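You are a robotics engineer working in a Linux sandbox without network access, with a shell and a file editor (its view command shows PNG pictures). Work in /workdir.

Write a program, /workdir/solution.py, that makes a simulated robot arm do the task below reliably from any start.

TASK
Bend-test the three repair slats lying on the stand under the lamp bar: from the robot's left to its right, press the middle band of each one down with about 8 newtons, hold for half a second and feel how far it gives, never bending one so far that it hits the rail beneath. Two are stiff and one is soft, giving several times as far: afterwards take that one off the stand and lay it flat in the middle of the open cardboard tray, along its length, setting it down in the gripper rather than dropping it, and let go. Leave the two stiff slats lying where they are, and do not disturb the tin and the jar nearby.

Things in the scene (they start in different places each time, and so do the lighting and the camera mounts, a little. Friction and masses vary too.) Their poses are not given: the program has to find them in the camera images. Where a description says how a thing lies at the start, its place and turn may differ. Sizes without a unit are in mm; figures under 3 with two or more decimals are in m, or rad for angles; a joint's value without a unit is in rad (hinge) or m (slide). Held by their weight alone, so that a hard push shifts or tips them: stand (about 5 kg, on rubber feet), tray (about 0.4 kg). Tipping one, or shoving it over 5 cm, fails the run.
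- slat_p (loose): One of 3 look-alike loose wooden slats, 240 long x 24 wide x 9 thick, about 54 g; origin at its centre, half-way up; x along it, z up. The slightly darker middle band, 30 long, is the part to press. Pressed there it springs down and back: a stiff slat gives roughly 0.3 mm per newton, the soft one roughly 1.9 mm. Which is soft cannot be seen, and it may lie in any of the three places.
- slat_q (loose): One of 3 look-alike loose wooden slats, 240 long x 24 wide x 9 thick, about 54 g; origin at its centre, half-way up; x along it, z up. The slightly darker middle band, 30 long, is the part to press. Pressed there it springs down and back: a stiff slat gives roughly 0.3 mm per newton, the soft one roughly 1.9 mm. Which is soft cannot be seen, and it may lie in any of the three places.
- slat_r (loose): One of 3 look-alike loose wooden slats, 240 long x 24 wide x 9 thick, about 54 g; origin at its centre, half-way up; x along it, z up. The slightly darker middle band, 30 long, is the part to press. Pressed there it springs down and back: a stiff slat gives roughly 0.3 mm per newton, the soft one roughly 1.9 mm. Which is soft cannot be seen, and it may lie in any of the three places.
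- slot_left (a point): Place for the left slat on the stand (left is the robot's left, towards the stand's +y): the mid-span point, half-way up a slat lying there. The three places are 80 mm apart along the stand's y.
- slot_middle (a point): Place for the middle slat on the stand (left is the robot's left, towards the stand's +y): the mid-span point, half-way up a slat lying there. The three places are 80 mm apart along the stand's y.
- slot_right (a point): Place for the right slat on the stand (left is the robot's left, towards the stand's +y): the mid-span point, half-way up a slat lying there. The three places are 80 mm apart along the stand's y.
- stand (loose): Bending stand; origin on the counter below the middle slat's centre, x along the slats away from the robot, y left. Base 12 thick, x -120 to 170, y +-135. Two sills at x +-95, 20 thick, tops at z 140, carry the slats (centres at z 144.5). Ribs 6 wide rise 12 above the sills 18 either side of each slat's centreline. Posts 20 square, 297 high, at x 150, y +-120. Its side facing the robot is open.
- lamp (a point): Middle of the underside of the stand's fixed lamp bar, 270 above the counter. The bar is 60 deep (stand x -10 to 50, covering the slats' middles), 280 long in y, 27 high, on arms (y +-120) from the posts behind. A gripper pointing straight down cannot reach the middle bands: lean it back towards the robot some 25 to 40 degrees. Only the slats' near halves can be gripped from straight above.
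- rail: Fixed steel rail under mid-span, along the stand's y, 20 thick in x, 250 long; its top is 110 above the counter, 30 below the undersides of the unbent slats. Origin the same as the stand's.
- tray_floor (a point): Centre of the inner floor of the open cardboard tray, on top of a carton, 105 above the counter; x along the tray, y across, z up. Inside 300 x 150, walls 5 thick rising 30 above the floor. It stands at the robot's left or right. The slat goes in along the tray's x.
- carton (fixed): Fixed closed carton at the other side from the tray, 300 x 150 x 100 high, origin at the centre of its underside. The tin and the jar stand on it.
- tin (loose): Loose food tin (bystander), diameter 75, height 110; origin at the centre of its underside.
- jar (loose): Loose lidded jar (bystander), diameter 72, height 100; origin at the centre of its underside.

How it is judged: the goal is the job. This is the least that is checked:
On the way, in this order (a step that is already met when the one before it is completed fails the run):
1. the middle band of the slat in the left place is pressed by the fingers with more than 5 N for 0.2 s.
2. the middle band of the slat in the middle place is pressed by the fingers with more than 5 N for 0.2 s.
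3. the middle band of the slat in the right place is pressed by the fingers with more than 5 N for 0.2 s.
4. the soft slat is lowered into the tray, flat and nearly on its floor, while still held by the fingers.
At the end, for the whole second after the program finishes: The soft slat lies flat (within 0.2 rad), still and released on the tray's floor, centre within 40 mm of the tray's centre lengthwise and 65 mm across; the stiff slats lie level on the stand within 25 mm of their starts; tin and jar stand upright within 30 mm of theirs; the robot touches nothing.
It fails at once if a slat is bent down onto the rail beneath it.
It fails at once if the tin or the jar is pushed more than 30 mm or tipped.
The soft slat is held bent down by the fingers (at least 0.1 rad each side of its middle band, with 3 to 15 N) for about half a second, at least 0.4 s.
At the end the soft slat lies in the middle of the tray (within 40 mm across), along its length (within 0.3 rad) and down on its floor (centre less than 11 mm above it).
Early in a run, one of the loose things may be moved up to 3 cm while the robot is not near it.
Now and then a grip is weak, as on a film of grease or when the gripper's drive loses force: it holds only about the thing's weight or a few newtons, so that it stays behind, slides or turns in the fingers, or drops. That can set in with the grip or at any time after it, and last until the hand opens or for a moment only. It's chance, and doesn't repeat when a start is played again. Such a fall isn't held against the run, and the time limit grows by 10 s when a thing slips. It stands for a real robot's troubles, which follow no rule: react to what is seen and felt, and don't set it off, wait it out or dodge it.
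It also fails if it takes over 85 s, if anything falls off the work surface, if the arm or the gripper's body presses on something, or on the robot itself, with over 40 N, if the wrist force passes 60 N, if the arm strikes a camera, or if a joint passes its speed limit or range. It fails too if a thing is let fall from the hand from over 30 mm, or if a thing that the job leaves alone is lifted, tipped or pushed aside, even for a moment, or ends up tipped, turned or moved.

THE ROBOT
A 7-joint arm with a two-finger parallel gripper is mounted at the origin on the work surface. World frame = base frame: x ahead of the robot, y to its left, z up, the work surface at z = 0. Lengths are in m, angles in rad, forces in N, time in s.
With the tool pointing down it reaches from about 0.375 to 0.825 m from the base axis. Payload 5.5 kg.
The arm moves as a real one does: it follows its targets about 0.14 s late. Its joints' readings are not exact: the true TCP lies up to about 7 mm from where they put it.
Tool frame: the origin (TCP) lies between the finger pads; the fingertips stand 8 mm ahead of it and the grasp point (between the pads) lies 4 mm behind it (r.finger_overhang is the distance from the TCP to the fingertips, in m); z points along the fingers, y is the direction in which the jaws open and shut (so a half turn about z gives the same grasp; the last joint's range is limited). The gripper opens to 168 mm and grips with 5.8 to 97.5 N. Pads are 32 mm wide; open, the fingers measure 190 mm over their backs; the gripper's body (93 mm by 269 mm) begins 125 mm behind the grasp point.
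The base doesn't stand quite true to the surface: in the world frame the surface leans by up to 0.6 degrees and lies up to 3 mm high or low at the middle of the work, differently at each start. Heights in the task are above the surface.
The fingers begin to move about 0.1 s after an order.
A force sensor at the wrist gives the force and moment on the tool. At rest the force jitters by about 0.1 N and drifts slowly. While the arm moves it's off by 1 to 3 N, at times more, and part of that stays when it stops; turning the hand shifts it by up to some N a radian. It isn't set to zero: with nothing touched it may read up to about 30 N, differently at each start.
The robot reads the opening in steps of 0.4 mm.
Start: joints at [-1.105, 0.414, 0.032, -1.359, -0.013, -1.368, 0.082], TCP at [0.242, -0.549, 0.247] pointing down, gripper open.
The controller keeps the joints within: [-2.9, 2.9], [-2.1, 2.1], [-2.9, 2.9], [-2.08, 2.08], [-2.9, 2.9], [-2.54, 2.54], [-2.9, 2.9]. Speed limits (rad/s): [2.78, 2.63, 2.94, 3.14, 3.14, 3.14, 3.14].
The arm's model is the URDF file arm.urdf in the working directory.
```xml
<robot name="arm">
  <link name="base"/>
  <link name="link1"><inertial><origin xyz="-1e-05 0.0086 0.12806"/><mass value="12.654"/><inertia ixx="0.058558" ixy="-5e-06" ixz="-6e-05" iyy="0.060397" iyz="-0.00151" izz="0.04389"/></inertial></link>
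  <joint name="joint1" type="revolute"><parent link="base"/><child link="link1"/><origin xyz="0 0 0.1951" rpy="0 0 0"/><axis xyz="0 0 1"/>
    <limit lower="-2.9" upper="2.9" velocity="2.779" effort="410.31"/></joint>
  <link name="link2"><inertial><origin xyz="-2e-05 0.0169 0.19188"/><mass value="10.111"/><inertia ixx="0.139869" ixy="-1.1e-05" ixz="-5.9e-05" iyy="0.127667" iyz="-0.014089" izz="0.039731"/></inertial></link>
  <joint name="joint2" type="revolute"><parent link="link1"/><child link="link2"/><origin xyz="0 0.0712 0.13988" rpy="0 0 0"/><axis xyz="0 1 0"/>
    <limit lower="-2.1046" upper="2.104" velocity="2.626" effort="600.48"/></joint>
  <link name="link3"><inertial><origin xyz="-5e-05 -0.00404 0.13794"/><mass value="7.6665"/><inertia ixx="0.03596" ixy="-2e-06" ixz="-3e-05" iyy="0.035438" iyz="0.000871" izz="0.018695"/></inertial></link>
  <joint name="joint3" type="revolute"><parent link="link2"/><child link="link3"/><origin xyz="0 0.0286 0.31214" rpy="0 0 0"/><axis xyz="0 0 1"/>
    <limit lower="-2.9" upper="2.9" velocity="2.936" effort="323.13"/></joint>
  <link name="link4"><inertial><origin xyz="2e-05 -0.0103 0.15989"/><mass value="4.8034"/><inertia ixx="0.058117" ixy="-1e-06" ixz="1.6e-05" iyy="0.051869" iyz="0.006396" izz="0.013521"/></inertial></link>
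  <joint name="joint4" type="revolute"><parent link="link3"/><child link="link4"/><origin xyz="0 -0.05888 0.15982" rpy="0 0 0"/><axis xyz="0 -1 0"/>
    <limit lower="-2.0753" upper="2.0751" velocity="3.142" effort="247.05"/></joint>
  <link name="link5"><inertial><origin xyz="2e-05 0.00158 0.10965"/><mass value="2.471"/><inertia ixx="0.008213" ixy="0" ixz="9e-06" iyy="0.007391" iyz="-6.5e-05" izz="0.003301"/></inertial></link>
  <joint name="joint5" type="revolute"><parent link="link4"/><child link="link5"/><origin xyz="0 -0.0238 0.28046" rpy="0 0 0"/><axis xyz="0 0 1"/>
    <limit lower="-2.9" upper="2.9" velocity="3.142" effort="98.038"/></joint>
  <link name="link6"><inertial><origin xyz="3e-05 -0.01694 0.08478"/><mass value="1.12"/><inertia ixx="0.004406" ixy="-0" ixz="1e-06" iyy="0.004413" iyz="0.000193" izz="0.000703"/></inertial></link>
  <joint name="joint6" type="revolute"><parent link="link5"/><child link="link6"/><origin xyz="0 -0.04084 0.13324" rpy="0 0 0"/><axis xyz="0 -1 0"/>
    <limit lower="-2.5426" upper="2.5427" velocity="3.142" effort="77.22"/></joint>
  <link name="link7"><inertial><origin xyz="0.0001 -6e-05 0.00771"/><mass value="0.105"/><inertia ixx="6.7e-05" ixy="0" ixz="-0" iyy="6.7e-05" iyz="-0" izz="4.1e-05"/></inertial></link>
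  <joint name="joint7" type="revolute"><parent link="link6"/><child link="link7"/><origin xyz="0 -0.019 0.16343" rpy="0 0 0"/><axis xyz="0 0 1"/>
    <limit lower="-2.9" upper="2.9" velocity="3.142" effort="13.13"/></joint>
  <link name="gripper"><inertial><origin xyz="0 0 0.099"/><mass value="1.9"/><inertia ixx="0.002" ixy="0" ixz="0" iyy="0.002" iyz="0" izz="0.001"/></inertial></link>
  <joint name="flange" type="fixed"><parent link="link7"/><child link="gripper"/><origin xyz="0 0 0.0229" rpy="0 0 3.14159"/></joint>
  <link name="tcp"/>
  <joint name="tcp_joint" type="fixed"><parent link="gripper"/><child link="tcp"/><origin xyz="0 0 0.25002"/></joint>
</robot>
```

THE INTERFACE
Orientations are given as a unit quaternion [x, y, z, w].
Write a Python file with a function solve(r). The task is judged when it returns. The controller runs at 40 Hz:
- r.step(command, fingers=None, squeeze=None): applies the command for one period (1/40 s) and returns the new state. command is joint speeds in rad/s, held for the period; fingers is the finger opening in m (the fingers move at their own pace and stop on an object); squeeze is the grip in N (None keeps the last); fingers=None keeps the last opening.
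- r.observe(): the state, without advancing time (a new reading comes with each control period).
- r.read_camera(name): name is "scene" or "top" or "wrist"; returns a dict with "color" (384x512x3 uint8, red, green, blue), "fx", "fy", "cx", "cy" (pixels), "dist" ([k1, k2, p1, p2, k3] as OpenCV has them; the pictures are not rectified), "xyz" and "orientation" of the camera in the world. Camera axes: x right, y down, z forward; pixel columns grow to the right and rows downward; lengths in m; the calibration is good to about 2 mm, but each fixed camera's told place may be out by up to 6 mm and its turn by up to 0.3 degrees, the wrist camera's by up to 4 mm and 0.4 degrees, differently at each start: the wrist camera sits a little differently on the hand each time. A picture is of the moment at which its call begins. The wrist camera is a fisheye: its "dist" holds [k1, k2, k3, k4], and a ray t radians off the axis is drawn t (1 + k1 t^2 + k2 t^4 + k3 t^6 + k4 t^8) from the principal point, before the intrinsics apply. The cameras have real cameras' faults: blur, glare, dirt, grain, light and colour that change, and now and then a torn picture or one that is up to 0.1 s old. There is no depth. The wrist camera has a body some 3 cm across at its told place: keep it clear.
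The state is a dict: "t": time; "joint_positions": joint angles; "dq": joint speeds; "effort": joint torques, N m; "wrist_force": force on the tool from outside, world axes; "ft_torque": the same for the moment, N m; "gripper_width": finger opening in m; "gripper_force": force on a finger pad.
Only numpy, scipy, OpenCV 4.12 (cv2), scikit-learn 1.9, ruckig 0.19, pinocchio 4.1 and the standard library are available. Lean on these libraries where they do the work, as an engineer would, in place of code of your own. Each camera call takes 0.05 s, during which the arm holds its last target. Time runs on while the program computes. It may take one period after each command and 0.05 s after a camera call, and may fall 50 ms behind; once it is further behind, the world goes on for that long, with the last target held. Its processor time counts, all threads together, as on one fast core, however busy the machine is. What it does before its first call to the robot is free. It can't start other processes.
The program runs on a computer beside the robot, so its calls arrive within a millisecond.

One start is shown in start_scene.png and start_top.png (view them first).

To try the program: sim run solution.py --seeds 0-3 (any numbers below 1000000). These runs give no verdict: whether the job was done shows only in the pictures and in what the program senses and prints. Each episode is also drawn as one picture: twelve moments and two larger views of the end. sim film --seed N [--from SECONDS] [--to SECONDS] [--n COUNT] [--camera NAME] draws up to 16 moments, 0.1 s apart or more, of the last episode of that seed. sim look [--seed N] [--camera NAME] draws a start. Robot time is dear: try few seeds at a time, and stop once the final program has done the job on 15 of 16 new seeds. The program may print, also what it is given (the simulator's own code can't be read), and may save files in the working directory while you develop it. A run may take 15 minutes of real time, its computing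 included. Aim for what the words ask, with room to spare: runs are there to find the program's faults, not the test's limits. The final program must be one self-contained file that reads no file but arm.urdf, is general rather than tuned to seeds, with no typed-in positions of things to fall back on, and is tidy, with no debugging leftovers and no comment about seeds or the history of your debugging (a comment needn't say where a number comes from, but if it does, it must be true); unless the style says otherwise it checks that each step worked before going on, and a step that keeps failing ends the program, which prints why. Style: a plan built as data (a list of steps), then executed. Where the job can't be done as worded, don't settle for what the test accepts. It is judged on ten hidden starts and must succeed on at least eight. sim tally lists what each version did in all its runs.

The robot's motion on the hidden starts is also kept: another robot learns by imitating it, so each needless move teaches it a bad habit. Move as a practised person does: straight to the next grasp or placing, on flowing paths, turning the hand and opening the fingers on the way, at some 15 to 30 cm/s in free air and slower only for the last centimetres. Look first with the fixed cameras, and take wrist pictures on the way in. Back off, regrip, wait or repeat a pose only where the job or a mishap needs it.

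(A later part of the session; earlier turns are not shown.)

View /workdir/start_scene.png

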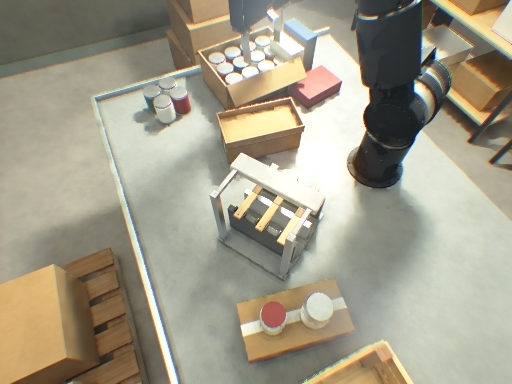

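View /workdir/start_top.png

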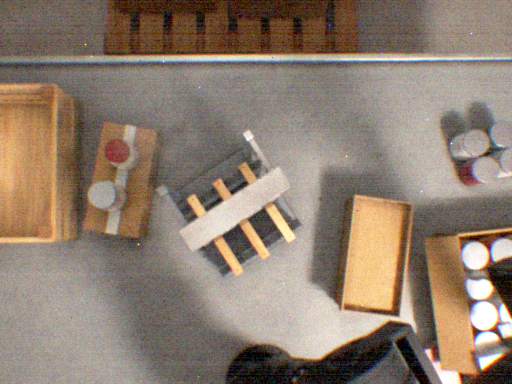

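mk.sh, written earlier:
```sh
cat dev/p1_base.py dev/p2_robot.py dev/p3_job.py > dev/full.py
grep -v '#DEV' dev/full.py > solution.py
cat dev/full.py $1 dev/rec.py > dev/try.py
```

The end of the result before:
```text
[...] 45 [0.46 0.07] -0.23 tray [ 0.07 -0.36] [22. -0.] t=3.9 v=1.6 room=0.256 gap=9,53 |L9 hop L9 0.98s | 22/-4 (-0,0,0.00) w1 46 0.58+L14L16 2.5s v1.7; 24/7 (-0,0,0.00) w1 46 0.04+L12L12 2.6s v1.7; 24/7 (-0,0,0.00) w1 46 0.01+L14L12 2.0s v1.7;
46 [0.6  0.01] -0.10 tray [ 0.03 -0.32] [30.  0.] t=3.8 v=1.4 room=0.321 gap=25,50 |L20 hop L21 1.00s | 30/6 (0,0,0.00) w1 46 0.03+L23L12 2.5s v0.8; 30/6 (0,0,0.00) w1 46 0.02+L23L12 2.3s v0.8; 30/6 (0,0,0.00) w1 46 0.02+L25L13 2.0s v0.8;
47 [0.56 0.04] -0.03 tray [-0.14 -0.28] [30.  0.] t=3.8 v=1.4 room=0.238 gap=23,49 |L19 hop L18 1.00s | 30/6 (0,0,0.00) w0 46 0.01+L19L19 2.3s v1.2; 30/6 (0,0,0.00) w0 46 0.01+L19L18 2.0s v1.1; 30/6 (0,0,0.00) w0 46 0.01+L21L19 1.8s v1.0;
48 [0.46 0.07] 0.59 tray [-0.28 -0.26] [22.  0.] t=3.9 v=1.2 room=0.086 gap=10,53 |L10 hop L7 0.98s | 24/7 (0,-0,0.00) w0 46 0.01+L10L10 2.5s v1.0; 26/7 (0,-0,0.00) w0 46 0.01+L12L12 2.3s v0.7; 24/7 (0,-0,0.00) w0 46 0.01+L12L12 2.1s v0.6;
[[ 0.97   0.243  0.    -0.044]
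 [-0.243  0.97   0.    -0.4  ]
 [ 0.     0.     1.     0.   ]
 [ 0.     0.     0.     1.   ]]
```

```bash
cd /workdir && cat dev/mk.sh && cat dev/p1_base.py
```

```bash
cd /workdir && cat dev/p2_robot.py; cat dev/rec.py; cat dev/plot.py
```

```bash
cd /workdir && cat dev/p3_job.py
```

```text
cat dev/p1_base.py dev/p2_robot.py dev/p3_job.py > dev/full.py
grep -v '#DEV' dev/full.py > solution.py
cat dev/full.py $1 dev/rec.py > dev/try.py
"""Bend-test three slats on a stand and lay the soft one in the tray.

The job is the list of steps PLAN at the end of this file; solve() executes it.
Units are m, rad, N and s, except that Solid takes its sizes in mm.
"""
import itertools
from collections import Counter, deque, namedtuple

import cv2
import numpy as np
import pinocchio as pin
from scipy.ndimage import uniform_filter1d
from scipy.spatial.transform import Rotation

cv2.setNumThreads(1)


class StepFailed(Exception):
    """A step did not have the effect it should have."""


class SlatLost(StepFailed):
    """The soft slat is neither in the fingers nor where it belongs."""


# --------------------------------------------------------------------------- geometry

def frame(x=0.0, y=0.0, z=0.0, yaw=0.0, pitch=0.0, roll=0.0):
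    pose = np.eye(4)
    pose[:3, :3] = pin.rpy.rpyToMatrix(float(roll), float(pitch), float(yaw))
    pose[:3, 3] = x, y, z
    return pose


def apply(pose, points):
    return np.asarray(points) @ pose[:3, :3].T + pose[:3, 3]


def inverse(pose):
    return np.linalg.inv(pose)


def heading(pose):
    return np.arctan2(pose[1, 0], pose[0, 0])


def slope(pose):
    """Angle between the pose's z axis and the vertical."""
    return np.arccos(np.clip(pose[2, 2], -1, 1))


def distance(pose, other):
    return np.linalg.norm(pose[:3, 3] - other[:3, 3])


def raised(pose, height):
    return frame(z=height) @ pose


def withdrawn(tool, height):
    """A tool pose drawn back along the fingers until it is `height` higher."""
    return tool @ frame(z=height / tool[2, 2])


class Solid:
    """Boxes in one frame, each given as (x0, x1, y0, y1, z0, z1) in mm."""

    def __init__(self, *boxes):
        spans = np.array(boxes, float).reshape(-1, 3, 2) / 1000
        self.centre = spans.mean(axis=2)
        self.half = np.abs(spans[..., 1] - spans[..., 0]) / 2

    def gap(self, poses, other, other_pose):
        """Least separation from another solid over the given poses (separating axes)."""
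        poses = inverse(other_pose) @ np.reshape(poses, (-1, 4, 4))
        own = poses[:, :3, :3].transpose(0, 2, 1)
        fixed = np.broadcast_to(np.eye(3), own.shape)
        crossed = np.cross(own[:, :, None], fixed[:, None]).reshape(-1, 9, 3)
        length = np.linalg.norm(crossed, axis=2, keepdims=True)
        crossed = np.where(length > 1e-6, crossed / np.maximum(length, 1e-6), [0, 0, 1])
        axes = np.concatenate([own, fixed, crossed], axis=1)
        local = axes @ poses[:, :3, :3]
        middle = local @ self.centre.T + axes @ poses[:, :3, 3:]
        apart = np.abs(middle[..., None] - (axes @ other.centre.T)[:, :, None])
        apart -= (np.abs(local) @ self.half.T)[..., None]
        apart -= (np.abs(axes) @ other.half.T)[:, :, None]
        return apart.max(axis=1).min()

    def top(self, pose, points, pad):
        """Height of the upright boxes, grown sideways by pad, over each point; else -inf."""
        within = np.abs(apply(inverse(pose), points)[:, None, :2] - self.centre[:, :2]) < self.half[:, :2] + pad
        tops = pose[2, 3] + self.centre[:, 2] + self.half[:, 2]
        return np.where(within.all(axis=2), tops, -np.inf).max(axis=1)

    def hides(self, pose, eye, points, pad):
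        """Which points are hidden from the eye by the boxes, grown by pad."""
        to_local = inverse(pose)
        eye = apply(to_local, eye)
        rays = (apply(to_local, points) - eye + 1e-9).T[:, None]
        half = np.maximum(self.half + pad, 0)
        low = (self.centre - half - eye).T[..., None] / rays
        high = (self.centre + half - eye).T[..., None] / rays
        enter, leave = np.minimum(low, high).max(axis=0), np.maximum(low, high).min(axis=0)
        return ((enter < leave) & (enter > 0) & (enter < 1)).any(axis=0)


SLAT_WIDTH, SLAT_THICKNESS, SLAT_LENGTH = 0.024, 0.009, 0.240
SLOTS = {"left": 0.08, "middle": 0.0, "right": -0.08}
SLOT_HEIGHT = 0.1445
TRAY_FLOOR = 0.105

SLAT = Solid((-120, 120, -12, 12, -4.5, 4.5))
LAMP = Solid((-10, 50, -140, 140, 270, 297),
             (50, 160, 110, 130, 270, 297), (50, 160, -130, -110, 270, 297),
             (140, 160, 110, 130, 0, 297), (140, 160, -130, -110, 0, 297))
BED = Solid((-120, 170, -135, 135, 0, 12), (-10, 10, -125, 125, 0, 110),
            *[(x - 10, x + 10, -125, 125, 0, 140) for x in (-95, 95)],
            *[(x - 10, x + 10, y + side - 3, y + side + 3, 140, 152)
              for x in (-95, 95) for y in (-80, 0, 80) for side in (-18, 18)])
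TRAY = Solid((-155, 155, -80, 80, 0, 105),
             (-155, 155, 75, 80, 105, 135), (-155, 155, -80, -75, 105, 135),
             (150, 155, -80, 80, 105, 135), (-155, -150, -80, 80, 105, 135))
CARTON = Solid((-150, 150, -75, 75, 0, 100))
TIN_AND_JAR = Solid((-130, 130, -58, 58, 100, 212))

# The hand in the tool frame: body, the fitting on its back, wrist camera, wrist.
HAND = Solid((-29, 29, -135, 135, -250, -129), (-65, -29, -50, 50, -250, -129),
             (49, 85, -43, -6, -247, -211), (-45, 45, -45, 45, -440, -250))
# The finger edge that is lowest when the hand leans back, in the tool frame.
FINGER_EDGE = np.array([-0.016, 0.0, 0.008])
# Rough hulls of the upper arm and forearm, in the frames of joints 3 and 5.
LIMBS = {3: Solid((-85, 85, -110, 85, -380, 230)), 5: Solid((-75, 75, -100, 75, -340, 200))}


def fingers(opening):
    inner = 500 * opening
    return Solid(*[(-wide, wide, side * inner, side * (inner + thick), back, front)
                   for side in (-1, 1)
                   for wide, thick, back, front in ((16, 11, -30, 8), (18, 24, -129, -30))])


def hand_pose(lean, edge, tilt=0.0):
    """Tool pose that leans back by `lean` with the lowest point of the fingers at `edge`."""
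    pose = frame(roll=tilt) @ frame(pitch=-lean) @ frame(roll=np.pi)
    corner = FINGER_EDGE * [np.copysign(1, lean), 1, 1] + [0, 0.008 * np.sign(tilt), 0]
    pose[:3, 3] = edge - pose[:3, :3] @ corner
    return pose


# --------------------------------------------------------------------------- vision

WOOD, BROWN, LIGHT, GREEN = range(4)
Fit = namedtuple("Fit", "pose support seen")


class View:
    """A calibrated picture, as maps of wood colour, brown hue, brightness and green hue."""

    def __init__(self, picture, fisheye=False, robot=()):
        self.fisheye, self.robot = fisheye, list(robot)
        self.eye = np.array(picture["xyz"])
        self.turn = Rotation.from_quat(picture["orientation"]).as_matrix()
        self.focal = np.array([picture["fx"], picture["fy"]])
        self.principal = np.array([picture["cx"], picture["cy"]])
        self.dist = np.array(picture["dist"])
        self.size = np.array(picture["color"].shape[1::-1])

        image = cv2.GaussianBlur(picture["color"].astype(np.float32), (0, 0), 0.8)
        sample = image[::8, ::8].reshape(-1, 3) + 1
        level = sample.mean(axis=1)
        usable = level >= np.median(level)
        grey = np.median(sample[usable] / level[usable, None], axis=0)
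        exposure = float(np.median(level[usable]))
        red, green, blue = (c / float(g * exposure) for c, g in zip(cv2.split(image), grey))
        light = (red + green + blue) / 3
        wood = np.minimum(red - blue, 2.5 * (green - blue))
        self.maps = cv2.merge([wood, 1.25 * wood / (light + 0.35), 0.8 * np.log((green + blue) / 2 + 0.2),
                               4 * (2 * green - red - blue) / (light + 0.35)])

    def project(self, points):
        local = (points - self.eye) @ self.turn
        xy, depth = local[..., :2], local[..., 2:]
        if self.fisheye:
            radius = np.linalg.norm(xy, axis=-1, keepdims=True) + 1e-9
            angle = np.arctan2(radius, depth)
            xy = xy / radius * angle * np.polyval([*self.dist[::-1], 1], angle ** 2)
        else:
            k1, k2, p1, p2, k3 = self.dist
            xy = xy / np.maximum(depth, 1e-3)
            r2 = (xy ** 2).sum(axis=-1, keepdims=True)
            xy = xy * (np.polyval([k3, k2, k1, 1], r2) + 2 * xy @ [[p2], [p1]]) + r2 * [p2, p1]
        return xy * self.focal + self.principal

    def sample(self, pixels):
        """The maps at a 2-D array of pixel positions."""
        return cv2.remap(self.maps, pixels.astype(np.float32), None, cv2.INTER_LINEAR,
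                         borderMode=cv2.BORDER_REPLICATE)

    def sees(self, points, blockers, pad=0.003):
        pixels = self.project(points)
        seen = ((pixels > 4) & (pixels < self.size - 5)).all(axis=1)
        for solid, pose in [*blockers, *self.robot]:
            seen &= ~solid.hides(pose, self.eye, points, pad)
        return seen


class Outline:
    """Points on the edges of boxes, each box standing out from its background in one map."""

    def __init__(self, *parts, steepest=0.85):
        """parts: (solid, map, spacing). Edges seen end on (cosine over steepest) are left out."""
        self.steepest, rows = steepest, []
        for solid, channel, spacing in parts:
            for centre, half in zip(solid.centre, solid.half):
                for axis, a, b in itertools.product(range(3), (-1, 1), (-1, 1)):
                    along, first, second = np.roll(np.eye(3), -axis, axis=0) * [[1], [a], [b]]
                    count = max(round(2 * half[axis] / spacing), 3) if half[axis] > 0.006 else 0
                    for share in (np.arange(count) * 2 - count + 1) / (count + 1):
                        point = centre + half * (first + second + share * along)
                        rows.append([*point, *along, *first, *second, channel])
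        rows = np.array(rows)
        self.point, self.along, self.first, self.second = np.split(rows[:, :12], 4, axis=1)
        self.channel = rows[:, 12].astype(int)

    def silhouette(self, view, pose, blockers):
        """Visible silhouette points, with their outward normals in the picture and their maps."""
        sight = apply(inverse(pose), view.eye) - self.point
        end_on = np.abs((sight * self.along).sum(1)) > self.steepest * np.linalg.norm(sight, axis=1)
        grazed = (sight * self.first).sum(1) * (sight * self.second).sum(1) < 0
        keep = np.flatnonzero(grazed & ~end_on)
        keep = keep[view.sees(apply(pose, self.point[keep]), blockers)]
        point, outward = self.point[keep], self.first[keep] + self.second[keep]
        here, ahead, outside = view.project(
            apply(pose, [point, point + 1e-3 * self.along[keep], point + 1e-3 * outward]))
        normal = (ahead - here)[:, ::-1] * [1, -1]
        normal /= np.linalg.norm(normal, axis=1, keepdims=True) + 1e-12
        normal *= np.sign((normal * (outside - here)).sum(axis=1, keepdims=True))
        return point, normal, self.channel[keep]


LAMP_TOP = Solid((-9, 49, -138, 138, 295.9, 296))
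LAMP_CORE = Solid((-8, 48, -138, 138, 270, 290))    # hides the slats, but not the lamp's own top
SLATS_IN_PLACE = Solid(*[(-120, 120, y - 12, y + 12, 140, 149) for y in (-80, 0, 80)])
BESIDE_BANDS = Solid(*[(15 * end, 120 * end, y - 12, y + 12, 148.9, 149)
                       for y in (-80, 0, 80) for end in (-1, 1)])
STAND_OUTLINE = Outline((LAMP_TOP, LIGHT, 0.012), (SLATS_IN_PLACE, WOOD, 0.012))
BANDS_OUTLINE = Outline((LAMP_TOP, LIGHT, 0.02), (SLATS_IN_PLACE, WOOD, 0.008),
                        (BESIDE_BANDS, LIGHT, 0.04))
BAND_OUTLINE = Outline((Solid((-120, -15, -12, 12, 4.4, 4.5), (15, 120, -12, 12, 4.4, 4.5)), LIGHT, 0.005))
# Against the counter a slat shows by its colour, against cardboard only by its brightness.
SLAT_OUTLINE = Outline((SLAT, WOOD, 0.008), (Solid((-120, 120, -12, 12, 4.4, 4.5)), LIGHT, 0.008))
TRAY_OUTLINE = Outline((Solid((-154, 154, -78, 78, 0, 135)), BROWN, 0.012))
CARTON_OUTLINE = Outline((CARTON, BROWN, 0.012))
EDGE_CONTRAST = 0.035   # least fall of a map, per pixel, that counts as an edge


def find_edges(view, pixels, normal, channel, reach):
    """Offset along each normal, and contrast, of the best falling edge within reach pixels."""
    offsets = np.arange(-reach - 1, reach + 1.01, 0.5)
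    profile = view.sample(pixels[:, None] + offsets[:, None] * normal[:, None])
    rows = np.arange(len(pixels))
    profile = profile[rows, :, channel]
    fall, offsets = profile[:, :-2] - profile[:, 2:], offsets[1:-1]
    best = (fall * np.exp(-0.5 * (offsets / reach) ** 2))[:, 1:-1].argmax(axis=1) + 1
    before, peak, after = (fall[rows, best + k] for k in (-1, 0, 1))
    shift = (after - before) / np.maximum(2 * (2 * peak - before - after), 1e-6)
    return offsets[best] + 0.5 * np.clip(shift, -1, 1), peak


def fit_outline(views, outline, pose, spread, blockers=(), reaches=(5, 3, 2, 2)):
    """Move a pose until its outline lies on the pictures' edges.

    spread is how far the pose may be out, as (x, y, z, roll, pitch, yaw) in its own frame.
    The fit's support is the share of the visible outline that ends up on an edge.
    """
    spread = np.asarray(spread, float)
    shapes = [(view, *outline.silhouette(view, pose, blockers)) for view in views]
    shapes = [shape for shape in shapes if len(shape[1])]
    if not shapes:
        return Fit(pose, 0.0, 0)
    moved = np.zeros(6)
    for reach in reaches:
        rows = []
        for view, point, normal, channel in shapes:
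            pixels = view.project(apply(pose, point))
            offset, contrast = find_edges(view, pixels, normal, channel, reach)
            nudged = view.project(apply(pose, point + 1e-4 * np.eye(3)[:, None]))
            by_shift = ((nudged - pixels) * normal).sum(axis=2).T / 1e-4
            rows.append(np.c_[by_shift, np.cross(point, by_shift), offset, contrast])
        rows = np.vstack(rows)
        jacobian, offset, contrast = rows[:, :6] * spread, rows[:, 6], rows[:, 7]
        trust = np.clip(contrast / (2 * EDGE_CONTRAST), 0, 1) ** 2
        step, misfit = np.zeros(6), offset
        for _ in range(4):
            weighted = jacobian.T * trust / (1 + (misfit / (0.3 * reach)) ** 2)
            step = np.linalg.solve(weighted @ jacobian + np.eye(6), weighted @ offset - moved)
            misfit = offset - jacobian @ step
        moved += step
        x, y, z, roll, pitch, yaw = step * spread
        pose = pose @ frame(x, y, z, yaw, pitch, roll)
    return Fit(pose, np.mean((np.abs(misfit) < 1.3) & (contrast > EDGE_CONTRAST)), len(misfit))


def best_shift(views, outline, pose, span, blockers=()):
    """The pose, shifted sideways by up to span and turned a little, that best matches the edges."""
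    steps = np.linspace(-span, span, 2 * round(span / 0.005) + 1)
    shifts = np.array([(x, y, 0) for x in steps for y in steps])
    turns = [pose @ frame(yaw=yaw) for yaw in (-0.06, 0, 0.06)]
    score = np.zeros((len(turns), len(shifts)))
    for view in views:
        point, normal, channel = outline.silhouette(view, pose, blockers)
        for k, turned in enumerate(turns if len(point) else ()):
            pixels = view.project(apply(turned, point)[:, None] + shifts)
            fall = view.sample(pixels - 2 * normal[:, None]) - view.sample(pixels + 2 * normal[:, None])
            score[k] += np.tanh(fall[np.arange(len(point)), :, channel] / 0.3).sum(axis=0)
    k, shift = np.unravel_index(score.argmax(), score.shape)
    return frame(*shifts[shift]) @ turns[k]


class Pattern:
    """Finds a flat pattern of more and less brown patches at a known height in the top view."""

    CELL = 0.006
    REACH = (0.25, 0.85)

    def __init__(self, height, yaws, patches):
        """patches: (weight, [(x0, x1, y0, y1), ...]) in mm; later ones cover earlier ones."""
        self.height, self.yaws, self.kernels = height, yaws, []
        cells = np.arange(-32, 33) * self.CELL * 1000
        x, y = np.meshgrid(cells, cells, indexing="ij")
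        for yaw in yaws:
            u, v = np.cos(yaw) * x + np.sin(yaw) * y, np.cos(yaw) * y - np.sin(yaw) * x
            label = np.full(x.shape, -1)
            for k, (_, boxes) in enumerate(patches):
                for x0, x1, y0, y1 in boxes:
                    label[(u >= x0) & (u <= x1) & (v >= y0) & (v <= y1)] = k
            kernel = sum(weight * (label == k) / (label == k).sum()
                         for k, (weight, _) in enumerate(patches))
            self.kernels.append(kernel.astype(np.float32))

    def candidates(self, view, count):
        x, y = np.meshgrid(np.arange(0.05, 0.95, self.CELL), np.arange(-0.7, 0.7, self.CELL),
                           indexing="ij")
        plane = np.dstack([x, y, np.full_like(x, self.height)])
        brown = np.tanh(view.sample(view.project(plane))[..., BROWN].clip(0) / 0.3)
        scores = np.array([cv2.filter2D(brown, -1, kernel) for kernel in self.kernels])
        score, turn = scores.max(axis=0), scores.argmax(axis=0)
        score[(np.hypot(x, y) < self.REACH[0]) | (np.hypot(x, y) > self.REACH[1])] = -np.inf
        for _ in range(count):
            at = np.unravel_index(score.argmax(), score.shape)
            yield frame(x[at], y[at], 0, self.yaws[turn[at]]), score[at]
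            score[np.hypot(x - x[at], y - y[at]) < 0.06] = -np.inf


STAND_PATTERN = Pattern(0.149, np.radians(np.arange(-60, 61, 5)), [
    (-1, [(-140, -25, -115, 115), (80, 140, -115, 115)]),
    (1, [(x0, x1, y - 12, y + 12) for x0, x1 in ((-120, -25), (80, 120)) for y in (-80, 0, 80)])])
TRAY_PATTERN = Pattern(0.11, np.radians(np.arange(-90, 90, 7.5)), [
    (-1, [(-185, 185, -110, 110)]), (0.5, [(-158, 158, -85, 85)]), (0.5, [(-130, 130, -20, 20)])])
CARTON_PATTERN = Pattern(0.09, np.radians(np.arange(-90, 90, 7.5)), [
    (-0.7, [(-180, 180, -105, 105)]), (1, [(-152, 152, -78, 78)]), (-0.3, [(-140, 140, -25, 25)])])
ON_COUNTER = (0.02, 0.02, 0.001, 0, 0, 0.1)


def locate(views, pattern, outline, own_solids=(), avoid=()):
    """Best fit of a thing standing on the counter, searched for in the first of the views."""
    fits = []
    for pose, score in pattern.candidates(views[0], 3):
        if all(distance(pose, other) > 0.15 for other in avoid):
            blockers = [(solid, pose) for solid in own_solids]
            pose = best_shift(views[:1], outline, pose, 0.015, blockers)
            fit = fit_outline(views, outline, pose, ON_COUNTER, blockers)
            fits.append((score * (1 + fit.support), fit))
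    return max(fits, key=lambda pair: pair[0], default=(0, Fit(None, 0.0, 0)))[1]


class FallenSlatSearch:
    """Tries out ways in which a slat can lie on the known things against the pictures."""

    CELL, SPAN = 0.003, 0.45
    PITCHES = np.linspace(-0.8, 0.8, 41, dtype=np.float32)

    def __init__(self, near, counter_height, supports, blockers, other_slats):
        self.near, self.blockers, self.other_slats = near, blockers, other_slats
        self.corner = near[:2, 3] - self.SPAN
        cells = np.arange(0, 2 * self.SPAN, self.CELL)
        x, y = np.meshgrid(*(self.corner[:, None] + cells), indexing="ij")
        points = np.c_[x.ravel(), y.ravel(), np.zeros(x.size)]
        tops = np.max([solid.top(pose, points, 0.0015) for solid, pose in supports], axis=0)
        self.heights = np.maximum(tops, counter_height).reshape(x.shape).astype(np.float32)
        self.random = np.random.default_rng(0)

    def settle(self, places):
        """For rows of (x, y, yaw), the poses in which a slat comes lowest on what is below."""
        along = np.linspace(-0.5, 0.5, 31, dtype=np.float32) * SLAT_LENGTH
        ahead = np.c_[np.cos(places[:, 2]), np.sin(places[:, 2])][:, None]
        below = -np.inf
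        for across in (-0.009, 0.009):
            xy = places[:, None, :2] + along[:, None] * ahead + across * ahead[..., ::-1] * [-1, 1]
            cells = np.rint((xy - self.corner) / self.CELL).astype(int).clip(0, len(self.heights) - 1)
            below = np.maximum(below, self.heights[cells[..., 0], cells[..., 1]])
        covered = np.abs(along) <= np.cos(self.PITCHES)[:, None] * SLAT_LENGTH / 2 + 1e-3
        rise = np.where(covered, np.tan(self.PITCHES)[:, None] * along, -np.inf)
        centre = (below[:, None] + rise).max(axis=2) + SLAT_THICKNESS / 2 / np.cos(self.PITCHES)
        poses = np.tile(np.eye(4), (len(places), 1, 1))
        angles = np.c_[places[:, 2], self.PITCHES[centre.argmin(axis=1)]]
        poses[:, :3, :3] = Rotation.from_euler("ZY", angles).as_matrix()
        poses[:, :3, 3] = np.c_[places[:, :2], centre.min(axis=1)]
        return poses

    def score(self, views, poses):
        """How much each pose looks like a brown bar that stands out on both sides."""
        local = np.array([(x, y, SLAT_THICKNESS / 2) for x in np.linspace(-0.112, 0.112, 9)
                          for y in (-0.02, -0.015, -0.006, 0.006, 0.015, 0.02)])
        points = local @ poses[:, :3, :3].transpose(0, 2, 1) + poses[:, None, :3, 3]
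        middles = points.reshape(-1, 6, 3).mean(axis=1)
        total = np.zeros(len(poses))
        for view in views:
            maps = view.sample(view.project(points)).reshape(-1, 3, 2, 4)
            inside = maps[:, 1].mean(axis=1)
            fall = inside[:, None] - maps[:, ::2].min(axis=2)
            contrast = np.maximum(fall[..., WOOD], fall[..., LIGHT]).min(axis=1)
            evidence = np.tanh(contrast.clip(0) / 0.15) * np.clip(inside[:, BROWN] / 0.2, 0, 1) - 0.35
            seen = view.sees(middles, self.blockers, pad=0.001)
            beyond = view.eye + 1.5 * (middles - view.eye)
            for pose in self.other_slats:
                evidence[SLAT.hides(pose, view.eye, beyond, 0.002)] = 0
            total += (evidence * seen).reshape(len(poses), -1).sum(axis=1)
        return total

    def find(self, views, scatter):
        """The best pose within about scatter of where the slat fell, and its score."""
        centre = [*self.near[:2, 3], heading(self.near)]
        places = self.random.normal(centre, [scatter, scatter, 8 * scatter], (5000, 3))
        for jitter in (0.012, 0.006, 0.003, 0):
            poses = self.settle(places)
            scores = self.score(views, poses)
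            best = np.argsort(-scores)[:len(places) // 40]
            if jitter:
                ahead = np.c_[np.cos(places[best, 2]), np.sin(places[best, 2]), np.zeros(len(best))]
                copies = 1200 // len(best)
                places = np.vstack([places[best], *[
                    self.random.normal(places[best], jitter * np.array([0.6, 0.6, 5]))
                    + ahead * self.random.normal(0, 2 * jitter, (len(best), 1)) for _ in range(copies)]])
        return poses[best[0]], scores[best[0]]

    def refine(self, views, pose):
        """Fit a pose to the edges, and rest it on what is below if that agrees."""
        pose = fit_outline(views, SLAT_OUTLINE, pose, (0.01, 0.005, 0.002, 0, 0.02, 0.05), self.blockers).pose
        settled = self.settle(np.array([[*pose[:2, 3], heading(pose)]]))[0]
        agrees = distance(settled, pose) < 0.006 and slope(inverse(settled) @ pose) < 0.05
        return settled if agrees else pose
```

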